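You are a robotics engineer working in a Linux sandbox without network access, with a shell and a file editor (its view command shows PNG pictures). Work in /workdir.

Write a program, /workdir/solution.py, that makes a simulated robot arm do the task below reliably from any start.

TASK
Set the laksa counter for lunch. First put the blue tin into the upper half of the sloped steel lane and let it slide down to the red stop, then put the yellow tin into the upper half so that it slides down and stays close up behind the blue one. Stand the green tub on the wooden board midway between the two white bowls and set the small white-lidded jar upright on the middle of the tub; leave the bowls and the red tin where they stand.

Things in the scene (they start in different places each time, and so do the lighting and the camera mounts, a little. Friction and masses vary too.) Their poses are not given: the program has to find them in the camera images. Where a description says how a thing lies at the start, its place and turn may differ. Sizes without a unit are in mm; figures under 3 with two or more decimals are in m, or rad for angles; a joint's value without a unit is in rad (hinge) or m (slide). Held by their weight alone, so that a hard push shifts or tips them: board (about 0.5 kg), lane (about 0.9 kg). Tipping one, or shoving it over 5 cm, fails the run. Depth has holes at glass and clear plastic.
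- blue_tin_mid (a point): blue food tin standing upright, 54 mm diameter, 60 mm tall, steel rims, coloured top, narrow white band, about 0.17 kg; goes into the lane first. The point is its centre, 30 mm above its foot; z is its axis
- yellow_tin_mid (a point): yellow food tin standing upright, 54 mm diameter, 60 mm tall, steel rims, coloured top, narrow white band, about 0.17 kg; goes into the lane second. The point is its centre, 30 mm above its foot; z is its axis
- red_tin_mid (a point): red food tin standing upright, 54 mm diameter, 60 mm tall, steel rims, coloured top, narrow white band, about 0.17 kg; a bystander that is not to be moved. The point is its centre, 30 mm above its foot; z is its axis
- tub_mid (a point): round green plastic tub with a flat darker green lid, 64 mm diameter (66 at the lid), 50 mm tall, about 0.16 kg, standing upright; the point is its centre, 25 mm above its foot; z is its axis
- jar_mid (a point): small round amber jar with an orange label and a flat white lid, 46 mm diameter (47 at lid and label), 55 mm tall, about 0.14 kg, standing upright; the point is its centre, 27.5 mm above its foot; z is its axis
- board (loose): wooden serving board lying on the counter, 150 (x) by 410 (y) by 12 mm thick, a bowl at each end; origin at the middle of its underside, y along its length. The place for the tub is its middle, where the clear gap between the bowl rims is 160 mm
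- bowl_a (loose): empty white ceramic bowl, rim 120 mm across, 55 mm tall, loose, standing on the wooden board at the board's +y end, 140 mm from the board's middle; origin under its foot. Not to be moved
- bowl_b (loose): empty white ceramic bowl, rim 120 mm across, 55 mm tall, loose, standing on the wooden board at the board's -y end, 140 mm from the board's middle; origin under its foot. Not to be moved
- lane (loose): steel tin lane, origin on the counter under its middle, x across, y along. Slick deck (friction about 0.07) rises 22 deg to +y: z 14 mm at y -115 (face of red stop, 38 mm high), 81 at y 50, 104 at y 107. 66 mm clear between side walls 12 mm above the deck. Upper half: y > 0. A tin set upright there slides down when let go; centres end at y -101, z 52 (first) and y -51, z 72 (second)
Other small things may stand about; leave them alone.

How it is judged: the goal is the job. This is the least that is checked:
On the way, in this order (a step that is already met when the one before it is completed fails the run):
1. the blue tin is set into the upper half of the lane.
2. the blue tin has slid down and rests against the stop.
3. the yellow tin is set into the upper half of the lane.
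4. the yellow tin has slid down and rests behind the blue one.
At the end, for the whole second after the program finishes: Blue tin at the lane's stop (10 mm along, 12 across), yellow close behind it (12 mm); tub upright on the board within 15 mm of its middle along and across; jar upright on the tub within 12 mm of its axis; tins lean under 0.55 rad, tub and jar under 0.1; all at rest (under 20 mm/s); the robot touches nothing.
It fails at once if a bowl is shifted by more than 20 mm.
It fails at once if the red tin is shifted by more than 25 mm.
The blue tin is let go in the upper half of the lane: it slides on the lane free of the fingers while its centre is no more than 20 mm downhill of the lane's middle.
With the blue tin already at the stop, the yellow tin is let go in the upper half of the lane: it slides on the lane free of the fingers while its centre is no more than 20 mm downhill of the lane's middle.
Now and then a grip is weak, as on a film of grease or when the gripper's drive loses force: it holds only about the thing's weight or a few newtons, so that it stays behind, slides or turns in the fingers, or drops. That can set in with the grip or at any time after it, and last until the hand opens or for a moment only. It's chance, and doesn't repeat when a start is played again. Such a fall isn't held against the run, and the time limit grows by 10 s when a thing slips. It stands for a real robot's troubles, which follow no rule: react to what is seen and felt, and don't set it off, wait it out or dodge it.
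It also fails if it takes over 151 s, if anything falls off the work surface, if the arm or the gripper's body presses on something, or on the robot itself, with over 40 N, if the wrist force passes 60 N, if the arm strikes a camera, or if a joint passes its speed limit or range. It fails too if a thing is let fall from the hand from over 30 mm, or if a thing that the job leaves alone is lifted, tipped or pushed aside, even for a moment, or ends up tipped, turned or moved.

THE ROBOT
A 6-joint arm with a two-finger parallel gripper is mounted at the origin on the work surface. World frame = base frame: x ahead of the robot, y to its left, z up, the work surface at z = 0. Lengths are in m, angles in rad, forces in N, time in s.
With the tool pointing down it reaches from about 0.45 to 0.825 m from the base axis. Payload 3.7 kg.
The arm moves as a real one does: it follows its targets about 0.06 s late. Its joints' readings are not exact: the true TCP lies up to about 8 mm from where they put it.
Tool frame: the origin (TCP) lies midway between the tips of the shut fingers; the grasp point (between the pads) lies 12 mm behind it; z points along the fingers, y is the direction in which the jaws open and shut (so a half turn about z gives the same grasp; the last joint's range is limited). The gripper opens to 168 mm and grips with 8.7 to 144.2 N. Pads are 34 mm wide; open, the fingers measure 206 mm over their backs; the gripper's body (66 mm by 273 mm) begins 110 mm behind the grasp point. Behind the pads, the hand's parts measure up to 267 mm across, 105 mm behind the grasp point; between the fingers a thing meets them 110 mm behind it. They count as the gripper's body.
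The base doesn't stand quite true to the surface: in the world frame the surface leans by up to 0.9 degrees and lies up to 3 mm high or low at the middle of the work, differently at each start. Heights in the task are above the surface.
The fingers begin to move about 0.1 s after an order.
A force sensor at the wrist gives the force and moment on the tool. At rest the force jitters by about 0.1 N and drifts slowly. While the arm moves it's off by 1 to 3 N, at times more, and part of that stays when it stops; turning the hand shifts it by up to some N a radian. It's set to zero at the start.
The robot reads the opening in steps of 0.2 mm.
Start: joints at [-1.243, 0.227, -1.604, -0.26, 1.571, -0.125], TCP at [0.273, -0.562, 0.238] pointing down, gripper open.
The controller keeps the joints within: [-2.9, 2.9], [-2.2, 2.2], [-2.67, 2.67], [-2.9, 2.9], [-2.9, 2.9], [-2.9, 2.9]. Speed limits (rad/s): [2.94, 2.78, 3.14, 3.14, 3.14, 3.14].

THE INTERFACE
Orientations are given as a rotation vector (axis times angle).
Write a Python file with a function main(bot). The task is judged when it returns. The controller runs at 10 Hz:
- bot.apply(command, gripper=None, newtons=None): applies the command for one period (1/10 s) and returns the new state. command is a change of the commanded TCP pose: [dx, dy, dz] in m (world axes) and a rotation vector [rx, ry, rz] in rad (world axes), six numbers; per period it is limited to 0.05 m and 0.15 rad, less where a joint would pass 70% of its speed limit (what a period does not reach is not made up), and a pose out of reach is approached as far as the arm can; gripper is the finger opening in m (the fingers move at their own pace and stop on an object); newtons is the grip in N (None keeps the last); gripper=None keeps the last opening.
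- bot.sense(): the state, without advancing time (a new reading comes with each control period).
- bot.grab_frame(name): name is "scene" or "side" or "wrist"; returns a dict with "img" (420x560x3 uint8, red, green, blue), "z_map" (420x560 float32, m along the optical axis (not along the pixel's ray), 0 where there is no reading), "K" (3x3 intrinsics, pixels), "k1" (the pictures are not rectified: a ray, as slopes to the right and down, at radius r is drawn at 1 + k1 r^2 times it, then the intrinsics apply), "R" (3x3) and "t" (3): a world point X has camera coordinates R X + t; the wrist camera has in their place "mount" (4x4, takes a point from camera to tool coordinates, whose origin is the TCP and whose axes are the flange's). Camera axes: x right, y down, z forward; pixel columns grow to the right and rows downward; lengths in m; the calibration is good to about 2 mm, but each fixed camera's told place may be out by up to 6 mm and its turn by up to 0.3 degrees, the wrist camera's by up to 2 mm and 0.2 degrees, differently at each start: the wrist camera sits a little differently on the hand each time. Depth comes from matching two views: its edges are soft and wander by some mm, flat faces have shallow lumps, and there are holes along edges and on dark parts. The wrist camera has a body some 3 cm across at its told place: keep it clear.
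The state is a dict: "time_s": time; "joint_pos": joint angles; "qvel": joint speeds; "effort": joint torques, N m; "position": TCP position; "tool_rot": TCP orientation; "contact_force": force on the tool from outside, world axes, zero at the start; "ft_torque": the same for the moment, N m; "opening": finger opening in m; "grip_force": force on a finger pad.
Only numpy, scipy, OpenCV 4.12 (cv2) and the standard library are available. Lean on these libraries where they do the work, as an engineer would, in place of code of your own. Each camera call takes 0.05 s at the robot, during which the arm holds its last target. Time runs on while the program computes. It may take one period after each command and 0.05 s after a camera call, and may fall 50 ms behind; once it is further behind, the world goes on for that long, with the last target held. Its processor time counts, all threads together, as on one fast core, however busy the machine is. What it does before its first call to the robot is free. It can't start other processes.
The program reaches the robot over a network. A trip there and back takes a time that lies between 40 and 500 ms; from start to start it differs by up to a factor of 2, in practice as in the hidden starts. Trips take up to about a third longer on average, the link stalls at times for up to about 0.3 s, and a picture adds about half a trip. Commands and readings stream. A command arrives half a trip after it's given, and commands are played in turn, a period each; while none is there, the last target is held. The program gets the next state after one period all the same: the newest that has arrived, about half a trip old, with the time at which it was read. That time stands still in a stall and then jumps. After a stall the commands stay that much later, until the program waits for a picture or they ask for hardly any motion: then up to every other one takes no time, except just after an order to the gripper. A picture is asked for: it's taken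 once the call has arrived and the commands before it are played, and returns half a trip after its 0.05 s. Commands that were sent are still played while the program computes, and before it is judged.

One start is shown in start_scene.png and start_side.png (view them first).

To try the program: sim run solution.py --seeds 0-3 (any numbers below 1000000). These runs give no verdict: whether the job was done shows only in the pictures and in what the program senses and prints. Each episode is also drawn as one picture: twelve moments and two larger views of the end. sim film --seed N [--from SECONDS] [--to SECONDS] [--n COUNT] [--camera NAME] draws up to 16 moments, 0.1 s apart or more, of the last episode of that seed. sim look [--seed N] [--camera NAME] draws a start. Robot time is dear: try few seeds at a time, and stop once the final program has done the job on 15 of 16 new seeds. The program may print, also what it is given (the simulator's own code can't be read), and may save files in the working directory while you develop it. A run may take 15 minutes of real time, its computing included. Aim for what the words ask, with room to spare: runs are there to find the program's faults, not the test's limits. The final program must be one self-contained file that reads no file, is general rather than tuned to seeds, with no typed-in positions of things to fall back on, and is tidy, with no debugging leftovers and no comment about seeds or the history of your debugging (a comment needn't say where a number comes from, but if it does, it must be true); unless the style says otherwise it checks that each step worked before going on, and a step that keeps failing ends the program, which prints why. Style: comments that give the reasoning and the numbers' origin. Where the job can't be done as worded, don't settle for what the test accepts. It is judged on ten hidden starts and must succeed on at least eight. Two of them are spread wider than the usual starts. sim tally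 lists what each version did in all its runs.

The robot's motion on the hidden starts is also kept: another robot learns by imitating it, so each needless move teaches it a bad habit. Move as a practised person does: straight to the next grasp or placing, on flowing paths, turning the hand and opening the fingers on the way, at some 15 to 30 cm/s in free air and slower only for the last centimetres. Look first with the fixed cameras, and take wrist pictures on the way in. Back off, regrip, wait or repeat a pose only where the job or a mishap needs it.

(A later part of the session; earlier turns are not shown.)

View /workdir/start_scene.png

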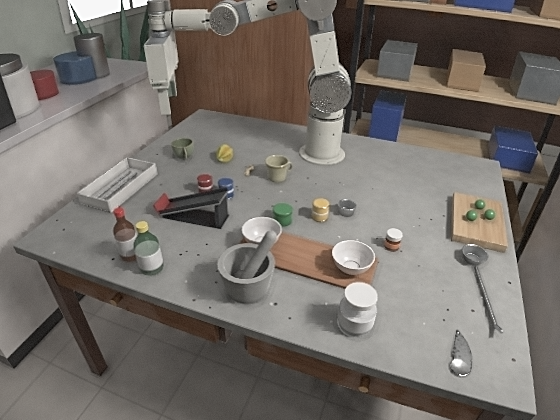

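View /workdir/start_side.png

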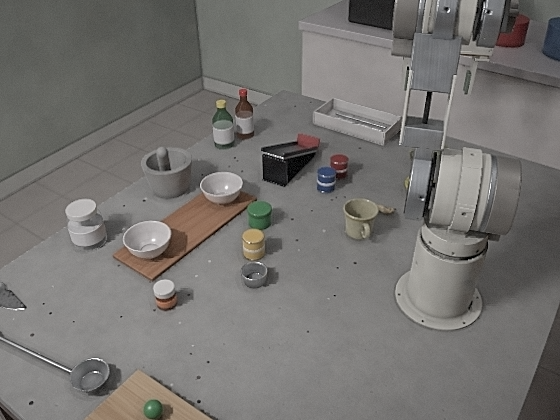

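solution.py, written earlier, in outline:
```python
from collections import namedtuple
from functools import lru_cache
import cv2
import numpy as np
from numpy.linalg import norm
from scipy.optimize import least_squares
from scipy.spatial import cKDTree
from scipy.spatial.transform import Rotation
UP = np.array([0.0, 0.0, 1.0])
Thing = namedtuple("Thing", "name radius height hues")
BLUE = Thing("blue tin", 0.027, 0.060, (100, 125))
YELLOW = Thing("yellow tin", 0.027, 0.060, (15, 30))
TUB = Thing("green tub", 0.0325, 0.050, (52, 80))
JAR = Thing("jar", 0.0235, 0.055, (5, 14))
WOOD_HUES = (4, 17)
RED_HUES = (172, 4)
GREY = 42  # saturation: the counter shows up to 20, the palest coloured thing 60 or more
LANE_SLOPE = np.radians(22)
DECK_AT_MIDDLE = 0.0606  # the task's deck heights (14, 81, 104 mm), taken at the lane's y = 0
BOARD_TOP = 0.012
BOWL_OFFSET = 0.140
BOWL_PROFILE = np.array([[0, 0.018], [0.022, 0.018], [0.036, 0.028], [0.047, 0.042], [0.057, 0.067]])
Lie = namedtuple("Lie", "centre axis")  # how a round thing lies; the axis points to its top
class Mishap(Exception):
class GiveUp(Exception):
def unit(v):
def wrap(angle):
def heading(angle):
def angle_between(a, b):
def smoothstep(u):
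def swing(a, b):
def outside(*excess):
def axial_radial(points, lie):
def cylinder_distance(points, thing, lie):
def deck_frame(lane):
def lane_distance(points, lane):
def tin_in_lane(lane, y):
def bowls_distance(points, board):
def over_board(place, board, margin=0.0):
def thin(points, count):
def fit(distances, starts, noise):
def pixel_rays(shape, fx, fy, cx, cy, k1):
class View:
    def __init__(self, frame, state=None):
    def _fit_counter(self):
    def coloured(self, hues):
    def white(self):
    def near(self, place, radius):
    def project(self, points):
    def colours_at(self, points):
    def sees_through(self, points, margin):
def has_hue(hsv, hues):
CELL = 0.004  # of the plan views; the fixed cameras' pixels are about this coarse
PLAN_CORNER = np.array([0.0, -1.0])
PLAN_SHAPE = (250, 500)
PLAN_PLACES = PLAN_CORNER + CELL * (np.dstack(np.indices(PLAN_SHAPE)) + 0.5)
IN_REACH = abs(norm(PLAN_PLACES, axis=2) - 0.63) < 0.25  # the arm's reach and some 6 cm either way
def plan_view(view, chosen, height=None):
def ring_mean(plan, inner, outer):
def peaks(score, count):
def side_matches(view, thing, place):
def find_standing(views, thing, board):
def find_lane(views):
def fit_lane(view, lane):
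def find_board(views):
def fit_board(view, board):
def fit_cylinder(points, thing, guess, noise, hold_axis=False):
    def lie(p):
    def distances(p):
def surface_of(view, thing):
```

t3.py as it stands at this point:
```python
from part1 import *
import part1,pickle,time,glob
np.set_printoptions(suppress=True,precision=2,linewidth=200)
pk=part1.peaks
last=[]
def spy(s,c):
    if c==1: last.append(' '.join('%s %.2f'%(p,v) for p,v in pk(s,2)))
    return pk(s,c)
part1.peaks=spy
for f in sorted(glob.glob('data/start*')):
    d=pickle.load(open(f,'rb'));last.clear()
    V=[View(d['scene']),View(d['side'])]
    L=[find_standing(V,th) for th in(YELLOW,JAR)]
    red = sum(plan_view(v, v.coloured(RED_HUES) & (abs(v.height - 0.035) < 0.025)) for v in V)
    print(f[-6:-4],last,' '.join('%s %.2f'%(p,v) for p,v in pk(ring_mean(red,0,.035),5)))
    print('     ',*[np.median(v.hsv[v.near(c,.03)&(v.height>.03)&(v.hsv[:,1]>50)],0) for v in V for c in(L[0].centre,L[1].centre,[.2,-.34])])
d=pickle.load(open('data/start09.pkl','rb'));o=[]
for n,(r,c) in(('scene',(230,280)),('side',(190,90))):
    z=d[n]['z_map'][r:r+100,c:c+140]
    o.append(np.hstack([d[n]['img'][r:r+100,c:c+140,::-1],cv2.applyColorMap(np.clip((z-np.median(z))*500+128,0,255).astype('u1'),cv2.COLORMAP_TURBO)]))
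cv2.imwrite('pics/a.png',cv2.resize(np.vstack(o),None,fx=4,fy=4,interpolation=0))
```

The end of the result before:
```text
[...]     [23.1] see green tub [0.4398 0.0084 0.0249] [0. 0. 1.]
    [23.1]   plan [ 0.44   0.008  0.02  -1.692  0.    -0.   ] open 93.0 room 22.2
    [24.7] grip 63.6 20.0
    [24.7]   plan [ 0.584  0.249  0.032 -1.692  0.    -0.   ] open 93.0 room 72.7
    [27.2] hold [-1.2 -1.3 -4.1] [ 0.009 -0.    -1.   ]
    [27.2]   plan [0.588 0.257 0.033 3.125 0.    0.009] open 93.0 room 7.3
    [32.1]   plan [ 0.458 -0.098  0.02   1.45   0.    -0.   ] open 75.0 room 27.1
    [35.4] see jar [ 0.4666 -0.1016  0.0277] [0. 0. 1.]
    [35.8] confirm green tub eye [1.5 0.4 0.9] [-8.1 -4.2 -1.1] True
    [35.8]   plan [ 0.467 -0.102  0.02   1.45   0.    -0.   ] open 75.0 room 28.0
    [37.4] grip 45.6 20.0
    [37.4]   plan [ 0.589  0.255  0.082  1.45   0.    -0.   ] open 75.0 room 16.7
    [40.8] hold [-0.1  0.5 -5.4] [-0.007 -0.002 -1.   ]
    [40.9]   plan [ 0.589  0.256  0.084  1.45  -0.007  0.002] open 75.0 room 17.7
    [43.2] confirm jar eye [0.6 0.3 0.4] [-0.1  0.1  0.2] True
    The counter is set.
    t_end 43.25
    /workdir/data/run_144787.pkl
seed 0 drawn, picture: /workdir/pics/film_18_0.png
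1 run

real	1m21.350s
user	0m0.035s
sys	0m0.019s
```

```bash
cd /workdir; cat > show.py <<'E'
import pickle,sys,numpy as np,cv2
log,frames,notes=pickle.load(open(sys.argv[1],'rb'))
sel=[int(a) for a in sys.argv[2:]] or range(len(frames))
ims=[]
for i in sel:
    n,f,s=frames[i];im=f['img'][...,::-1].copy();cv2.putText(im,'%d %s %.1f'%(i,n,s['time_s']),(5,410),0,.8,(0,0,255),2);ims.append(cv2.resize(im,(448,336),interpolation=cv2.INTER_AREA))
while len(ims)%4: ims.append(ims[0]*0)
cv2.imwrite('pics/a.png',np.vstack([np.hstack(ims[i:i+4]) for i in range(0,len(ims),4)]))
S=[s for _,_,s in log];t=np.array([s['time_s'] for s in S]);P=np.array([s['position'] for s in S]);F=np.array([s['contact_force'] for s in S])
im=np.full((1100,1700,3),255,np.uint8)
def line(x,y,c): cv2.polylines(im,[np.c_[x,y].astype(np.int32)],False,c,1,cv2.LINE_AA)
X=t/t[-1]*1680+10
for k in range(int(t[-1])+1):
    x=int(k/t[-1]*1680+10);im[:600,x]=235
    if k%2==0: cv2.putText(im,str(k),(x,12),0,.4,(0,0,0))
v=np.linalg.norm(np.diff(P,axis=0),axis=1)/np.maximum(np.diff(t),1e-3)
line(X[1:],200-v*500,(0,0,0));line(X,400-P[:,2]*800,(200,0,0));line(X,400-np.array([s['opening'] for s in S])*800,(0,150,0));line(X,400-np.array([s['grip_force'] for s in S])*2,(0,150,200))
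for k,c in enumerate(((0,0,200),(0,150,0),(200,0,0))): line(X,530-F[:,k]*8,c)
im[[200,400,530]]=128
line(420+P[:,1]*700,480+P[:,0]*700,(0,0,0));line(1280+P[:,1]*700,1000-P[:,2]*700,(0,0,0))
cv2.imwrite('pics/b.png',im)
E
python3 show.py data/run_144787.pkl
```

View /workdir/pics/a.png

View /workdir/pics/b.png

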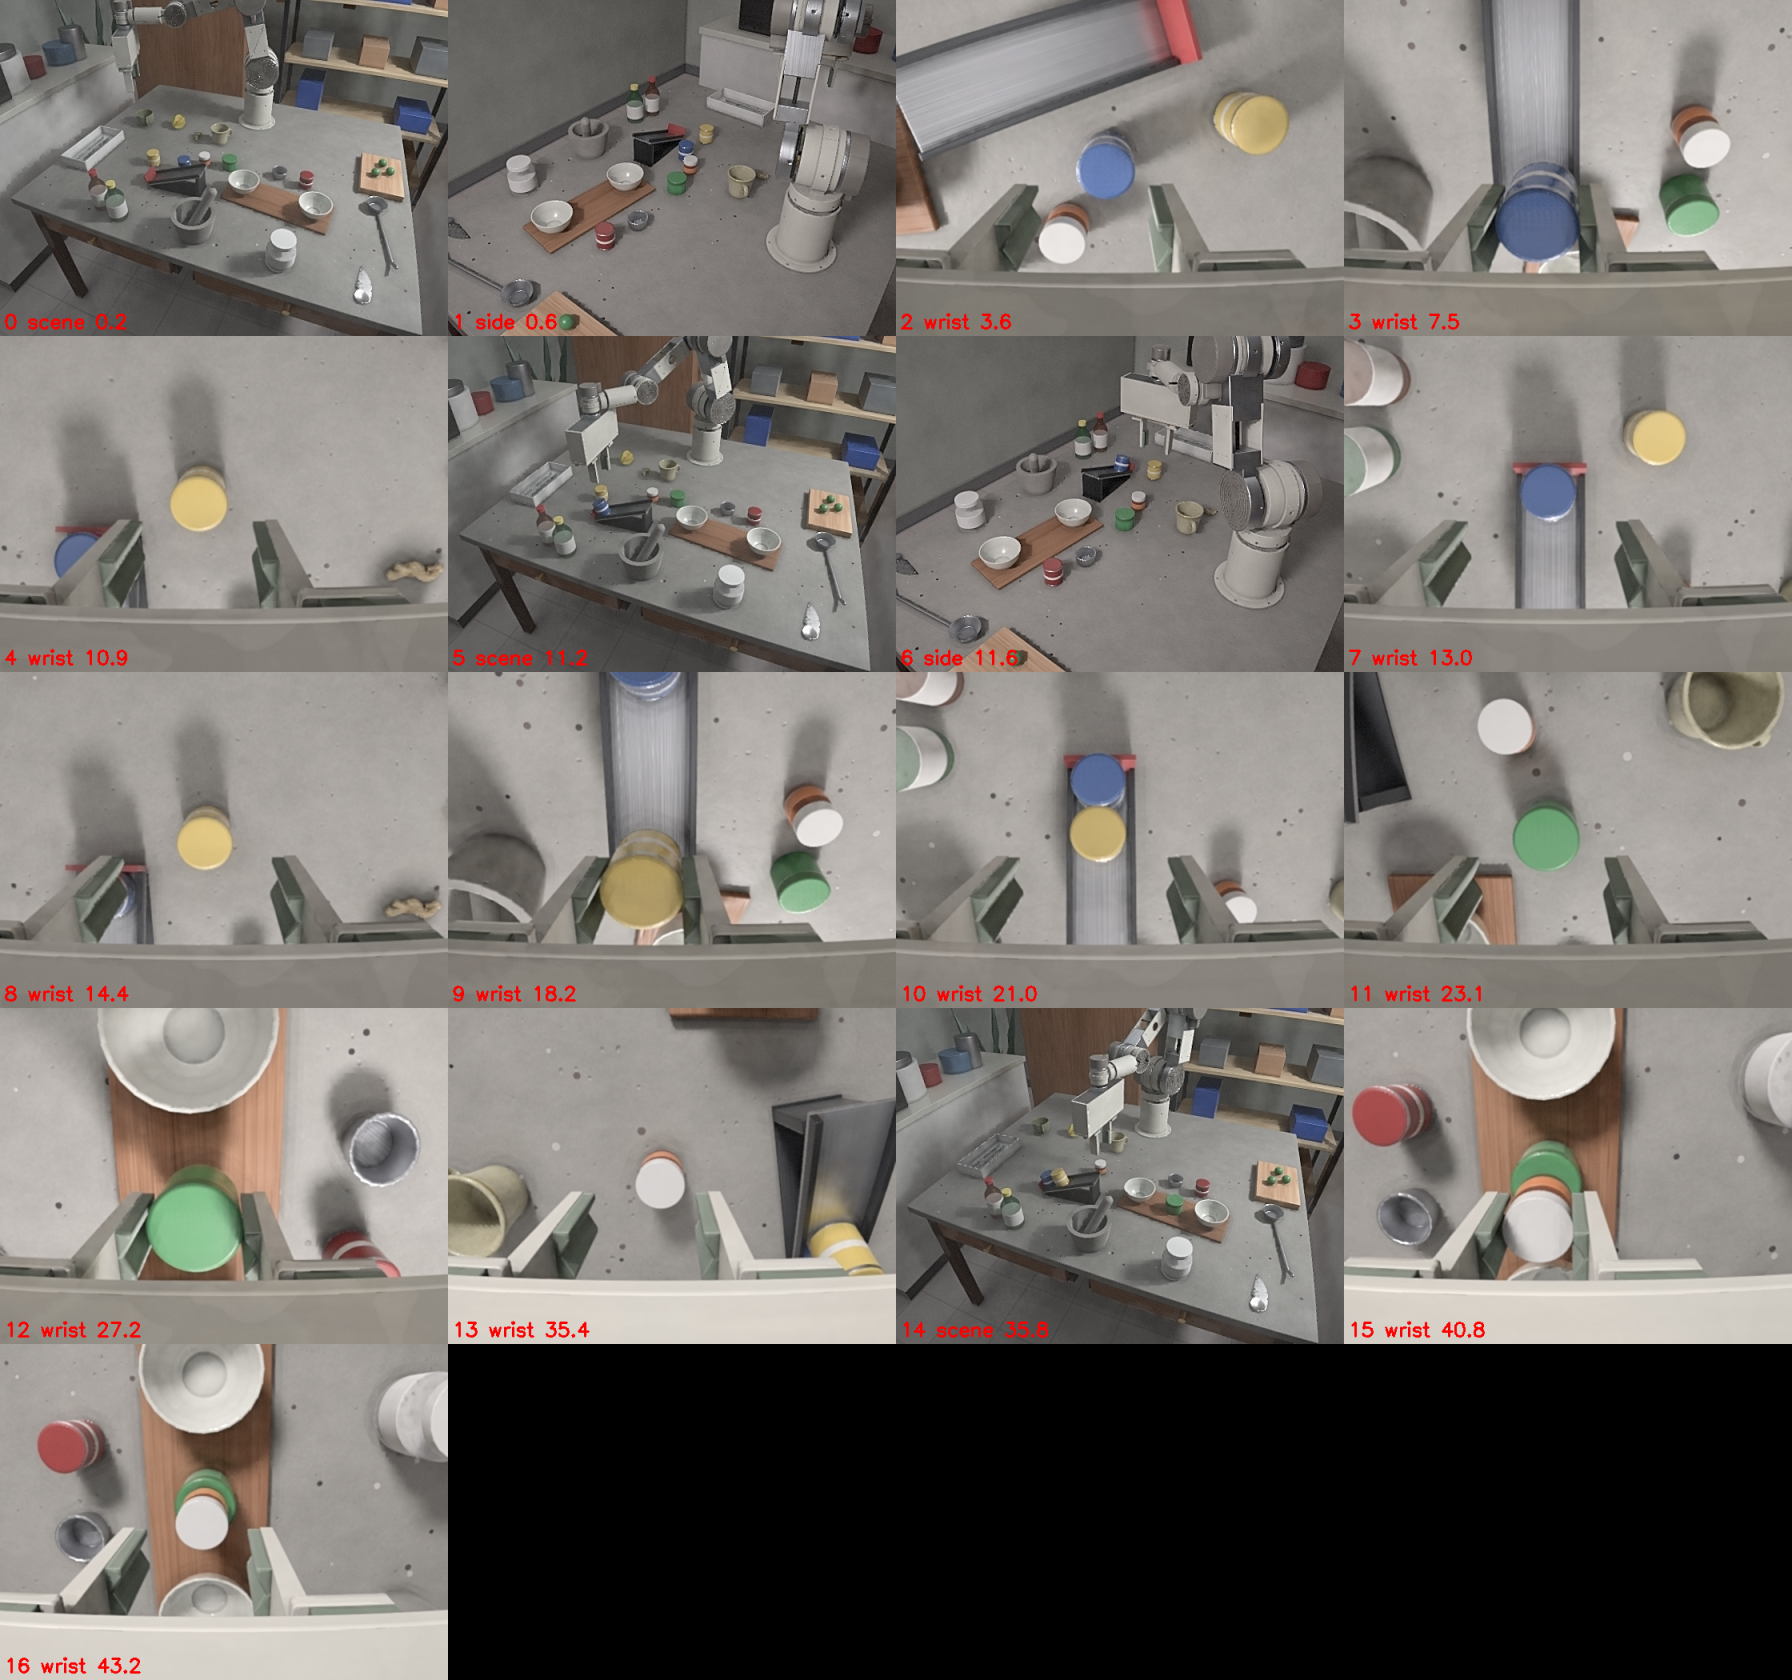

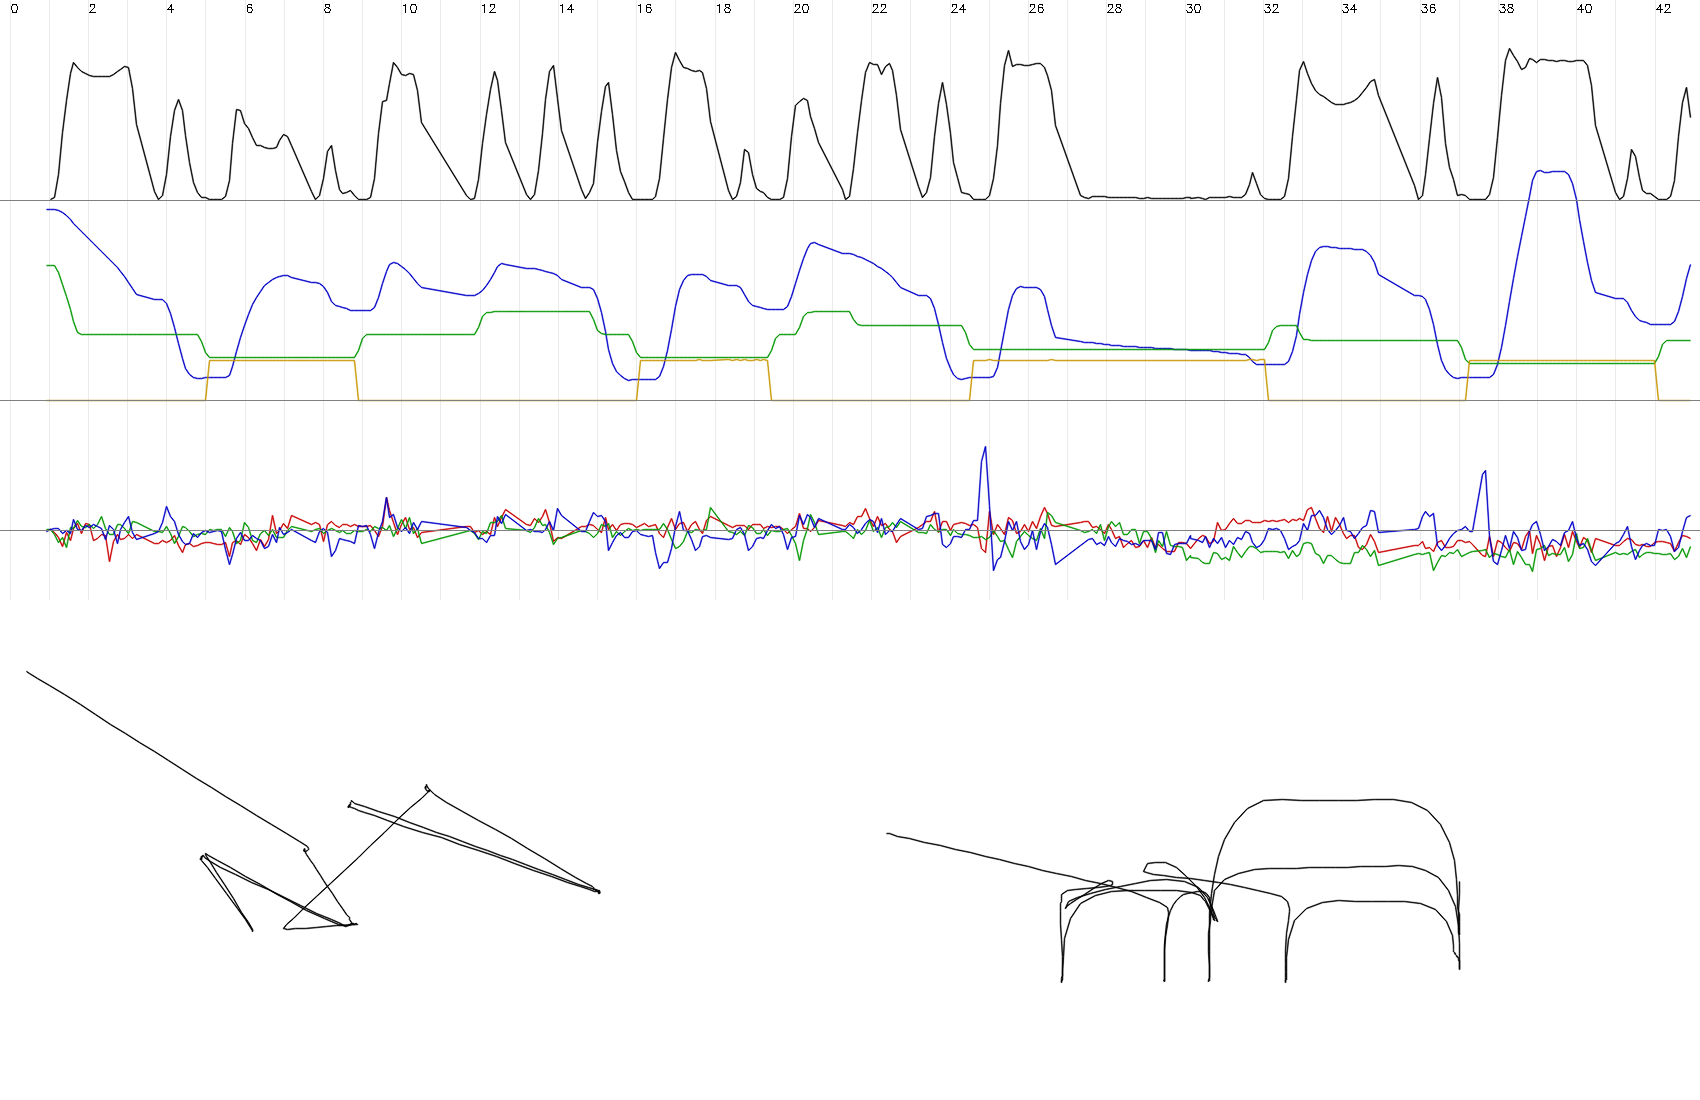

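```bash
cd /workdir; sim tally | tail -2; cat > t5.py <<'E'
from solution import *
import pickle
np.set_printoptions(suppress=True,precision=3,linewidth=200)
log,frames,notes=pickle.load(open('data/run_144787.pkl','rb'))
ims=[]
for i in (2,3,11,12,13,15):
    n,f,s=frames[i];v=View(f,s)
    k=cKDTree(v.points).query(v.points,6)[0][:,-1]>.004
    m=(v.height>.015)&(k|((v.in_tool[:,2]<.02)&(abs(v.in_tool[:,1])>.035)&(v.height>.075)))
    print(i,m.sum(),(m&k).sum(),thin(v.in_tool[m&~k],5).tolist() if 0 else thin(v.in_tool[m&~k],4).ravel())
    im=f['img'][...,::-1].copy();(r,c),_,_=v.project(v.points[m])
    for a,b,q in zip(r,c,k[m]): cv2.circle(im,(int(b),int(a)),2,(0,0,255) if q else (255,0,0),-1)
    ims.append(im)
lane=fit_lane(View(*frames[3][1:]),np.array([.63,-.135,.07]));z=[]
for i in (5,6,14):
    v=View(frames[i][1]);th=BLUE if i<10 else YELLOW;lie=fit_near(v,th,tin_in_lane(lane,ENDS_AT[th]))
    ring = np.array([heading(a) * r for a in np.arange(12) * np.pi / 6 for r in (0.3, 0.6)]) * .027
    top = lie.centre + (ring + .03 * UP) @ swing(UP, lie.axis).T
    (r,c),_,_=v.project(top);im=frames[i][1]['img'][...,::-1].copy();im[r,c]=(0,0,255);print(v.colours_at(top)[:,1])
    z.append(cv2.resize(im[r[0]-24:r[0]+36,c[0]-40:c[0]+40],(560,420),interpolation=0))
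cv2.imwrite('pics/a.png',np.vstack([np.hstack(ims[:3]),np.hstack(ims[3:]),np.hstack(z)]))
p=log[0][2]['position'].copy()
for c,g,s in log:
    p=p+c[:3]
    if 23.9<s['time_s']<25.2 or 18.7<s['time_s']<19.8 or 41.3<s['time_s']<42.4: print('%.2f'%s['time_s'],g,(p*1000).round(1),(s['position']*1000).round(1),s['contact_force'].round(1),round(s['opening'],4),round(s['grip_force'],1))
E
python3 t5.py
```

View /workdir/pics/a.png

```text
version 4, dbg.py: 1 runs, on seeds 0; peak wrist force 11 N, highest fall 6 mm, largest shift of a thing to be left alone 0 mm
The program as it stands hasn't run.
2 2030 51 [ 0.12  -0.113  0.02   0.086 -0.149  0.014  0.061 -0.138  0.014  0.035 -0.128  0.003]
3 135 135 []
11 257 48 [ 0.068 -0.16   0.02   0.053 -0.157  0.011  0.045 -0.155  0.011  0.038 -0.155  0.012]
12 48 48 []
13 989 121 [ 0.085  0.194  0.017  0.072  0.128  0.017  0.05   0.13   0.014 -0.07   0.212  0.016]
15 107 107 []
[70 69 74 80 74 78 76 83 66 59 66 38 51 36 57 36 52 38 56 41 59 54 59 64]
[53 56 53 70 53 71 43 69 31 38 39 48 38 53 48 53 48 55 38 48 62 57 55 53]
[95 86 98 87 96 93 97 97 96 93 93 78 93 73 84 78 89 67 82 62 90 72 91 76]
18.75 None [634.7 -95.5 117.8] [ 635.8 -102.   131.8] [ 0.6 -0.6 -0.5] 0.0536 20.0
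18.85 None [634.7 -94.6 115.4] [634.3 -98.2 123.2] [ 0.   0.5 -2.5] 0.0536 20.0
18.95 None [634.6 -93.9 113.8] [634.2 -96.1 118.6] [ 0.7  0.3 -2.1] 0.0536 20.0
19.05 None [634.6 -93.6 113. ] [634.7 -95.  116.6] [ 0.7 -0.5 -1. ] 0.0536 20.0
19.15 0.082 [634.6 -93.6 113. ] [634.9 -94.4 115.1] [ 0.6 -0.4 -0.9] 0.0536 20.0
19.25 None [634.6 -93.6 113. ] [634.7 -93.9 113.8] [ 0.1  0.1 -1.1] 0.0536 20.0
19.35 None [634.6 -93.6 113. ] [634.7 -93.8 113.2] [ 0.4 -0.7 -0. ] 0.0536 20.0
19.45 None [634.6 -93.6 113. ] [634.8 -93.7 113.3] [ 0.3 -0.1  0.7] 0.0622 0.0
19.55 None [634.7 -95.1 116.6] [634.8 -93.7 113.3] [ 0.4 -0.2  0.2] 0.0767 0.0
19.65 None [635.  -98.8 125.3] [634.8 -93.7 113.3] [ 0.5 -0.2  0.5] 0.0813 0.0
19.75 None [ 635.5 -105.3  140.6] [634.3 -93.5 113.4] [ 0.1  0.1 -0.5] 0.0819 0.0
24.00 None [439.8   8.4  26.5] [438.4   8.2  38.9] [-0.1 -0.6 -1.6] 0.093 0.0
24.10 0.0 [439.8   8.4  26.5] [438.9   8.2  31.5] [ 0.7  0.1 -0.9] 0.093 0.0
24.20 None [439.8   8.4  26.5] [439.2   8.1  27. ] [ 0.8 -0.4 -0.8] 0.093 0.0
24.30 None [439.8   8.4  26.5] [439.3   8.1  25.6] [ 0.9 -0.5 -1. ] 0.093 0.0
24.40 None [439.8   8.4  26.5] [440.    8.   26.7] [ 0.8 -0.5  0.1] 0.0844 0.0
24.50 None [439.8   8.4  26.5] [440.6   7.9  27.6] [ 0.6 -0.7  0.1] 0.0697 0.0
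24.60 None [439.8   8.4  26.5] [440.6   7.9  27.6] [ 0.6 -0.9  1.2] 0.0636 20.0
24.70 None [439.8   8.4  26.5] [440.6   8.   27.6] [ 0.4 -1.   1.1] 0.0636 20.0
24.80 None [439.8   8.4  30.3] [440.7   8.   27.6] [-2.3 -0.9  8.5] 0.0636 20.0
24.90 None [439.8   8.4  39.6] [440.7   8.   27.6] [-2.9 -1.2 10.5] 0.0636 20.0
25.00 None [439.8   8.4  56.1] [439.9   8.2  27.6] [ 2.3 -1.   3.1] 0.0636 20.0
25.10 None [440.6   9.7  79.1] [436.3   8.8  29.9] [-0.5 -0.  -5. ] 0.0636 20.0
41.39 None [588.9 255.8  99. ] [589.1 256.  112.4] [-1.1 -2.6 -2.1] 0.0456 20.0
41.49 None [588.9 255.8  96.5] [588.  255.8 103.8] [-1.9 -2.4 -3.7] 0.0456 20.0
41.59 None [588.9 255.8  94.9] [588.  255.7  99.4] [-2.  -3.4 -2.6] 0.0456 20.0
41.69 None [588.9 255.8  94.1] [588.6 255.9  97.6] [-1.9 -3.  -2. ] 0.0456 20.0
41.79 0.075 [588.9 255.8  94.1] [589.  255.9  96.3] [-2.1 -2.8 -1.6] 0.0456 20.0
41.89 None [588.9 255.8  94.1] [588.9 255.9  94.9] [-2.  -2.8 -1.9] 0.0456 20.0
41.99 None [588.9 255.8  94.1] [588.8 255.9  94.2] [-1.6 -2.9 -1.9] 0.0456 20.0
42.09 None [588.9 255.8  94.1] [588.9 255.9  94.3] [-1.4 -3.   0. ] 0.0542 0.0
42.19 None [588.9 255.8  97.4] [588.9 255.9  94.3] [-1.5 -3.1 -0.1] 0.0689 0.0
42.29 None [588.9 255.8 107.2] [588.9 255.9  94.3] [-1.5 -3.   0.1] 0.0743 0.0
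42.39 None [589.  256.  123.5] [588.4 255.7  94.3] [-1.7 -2.9 -0.8] 0.075 0.0
```

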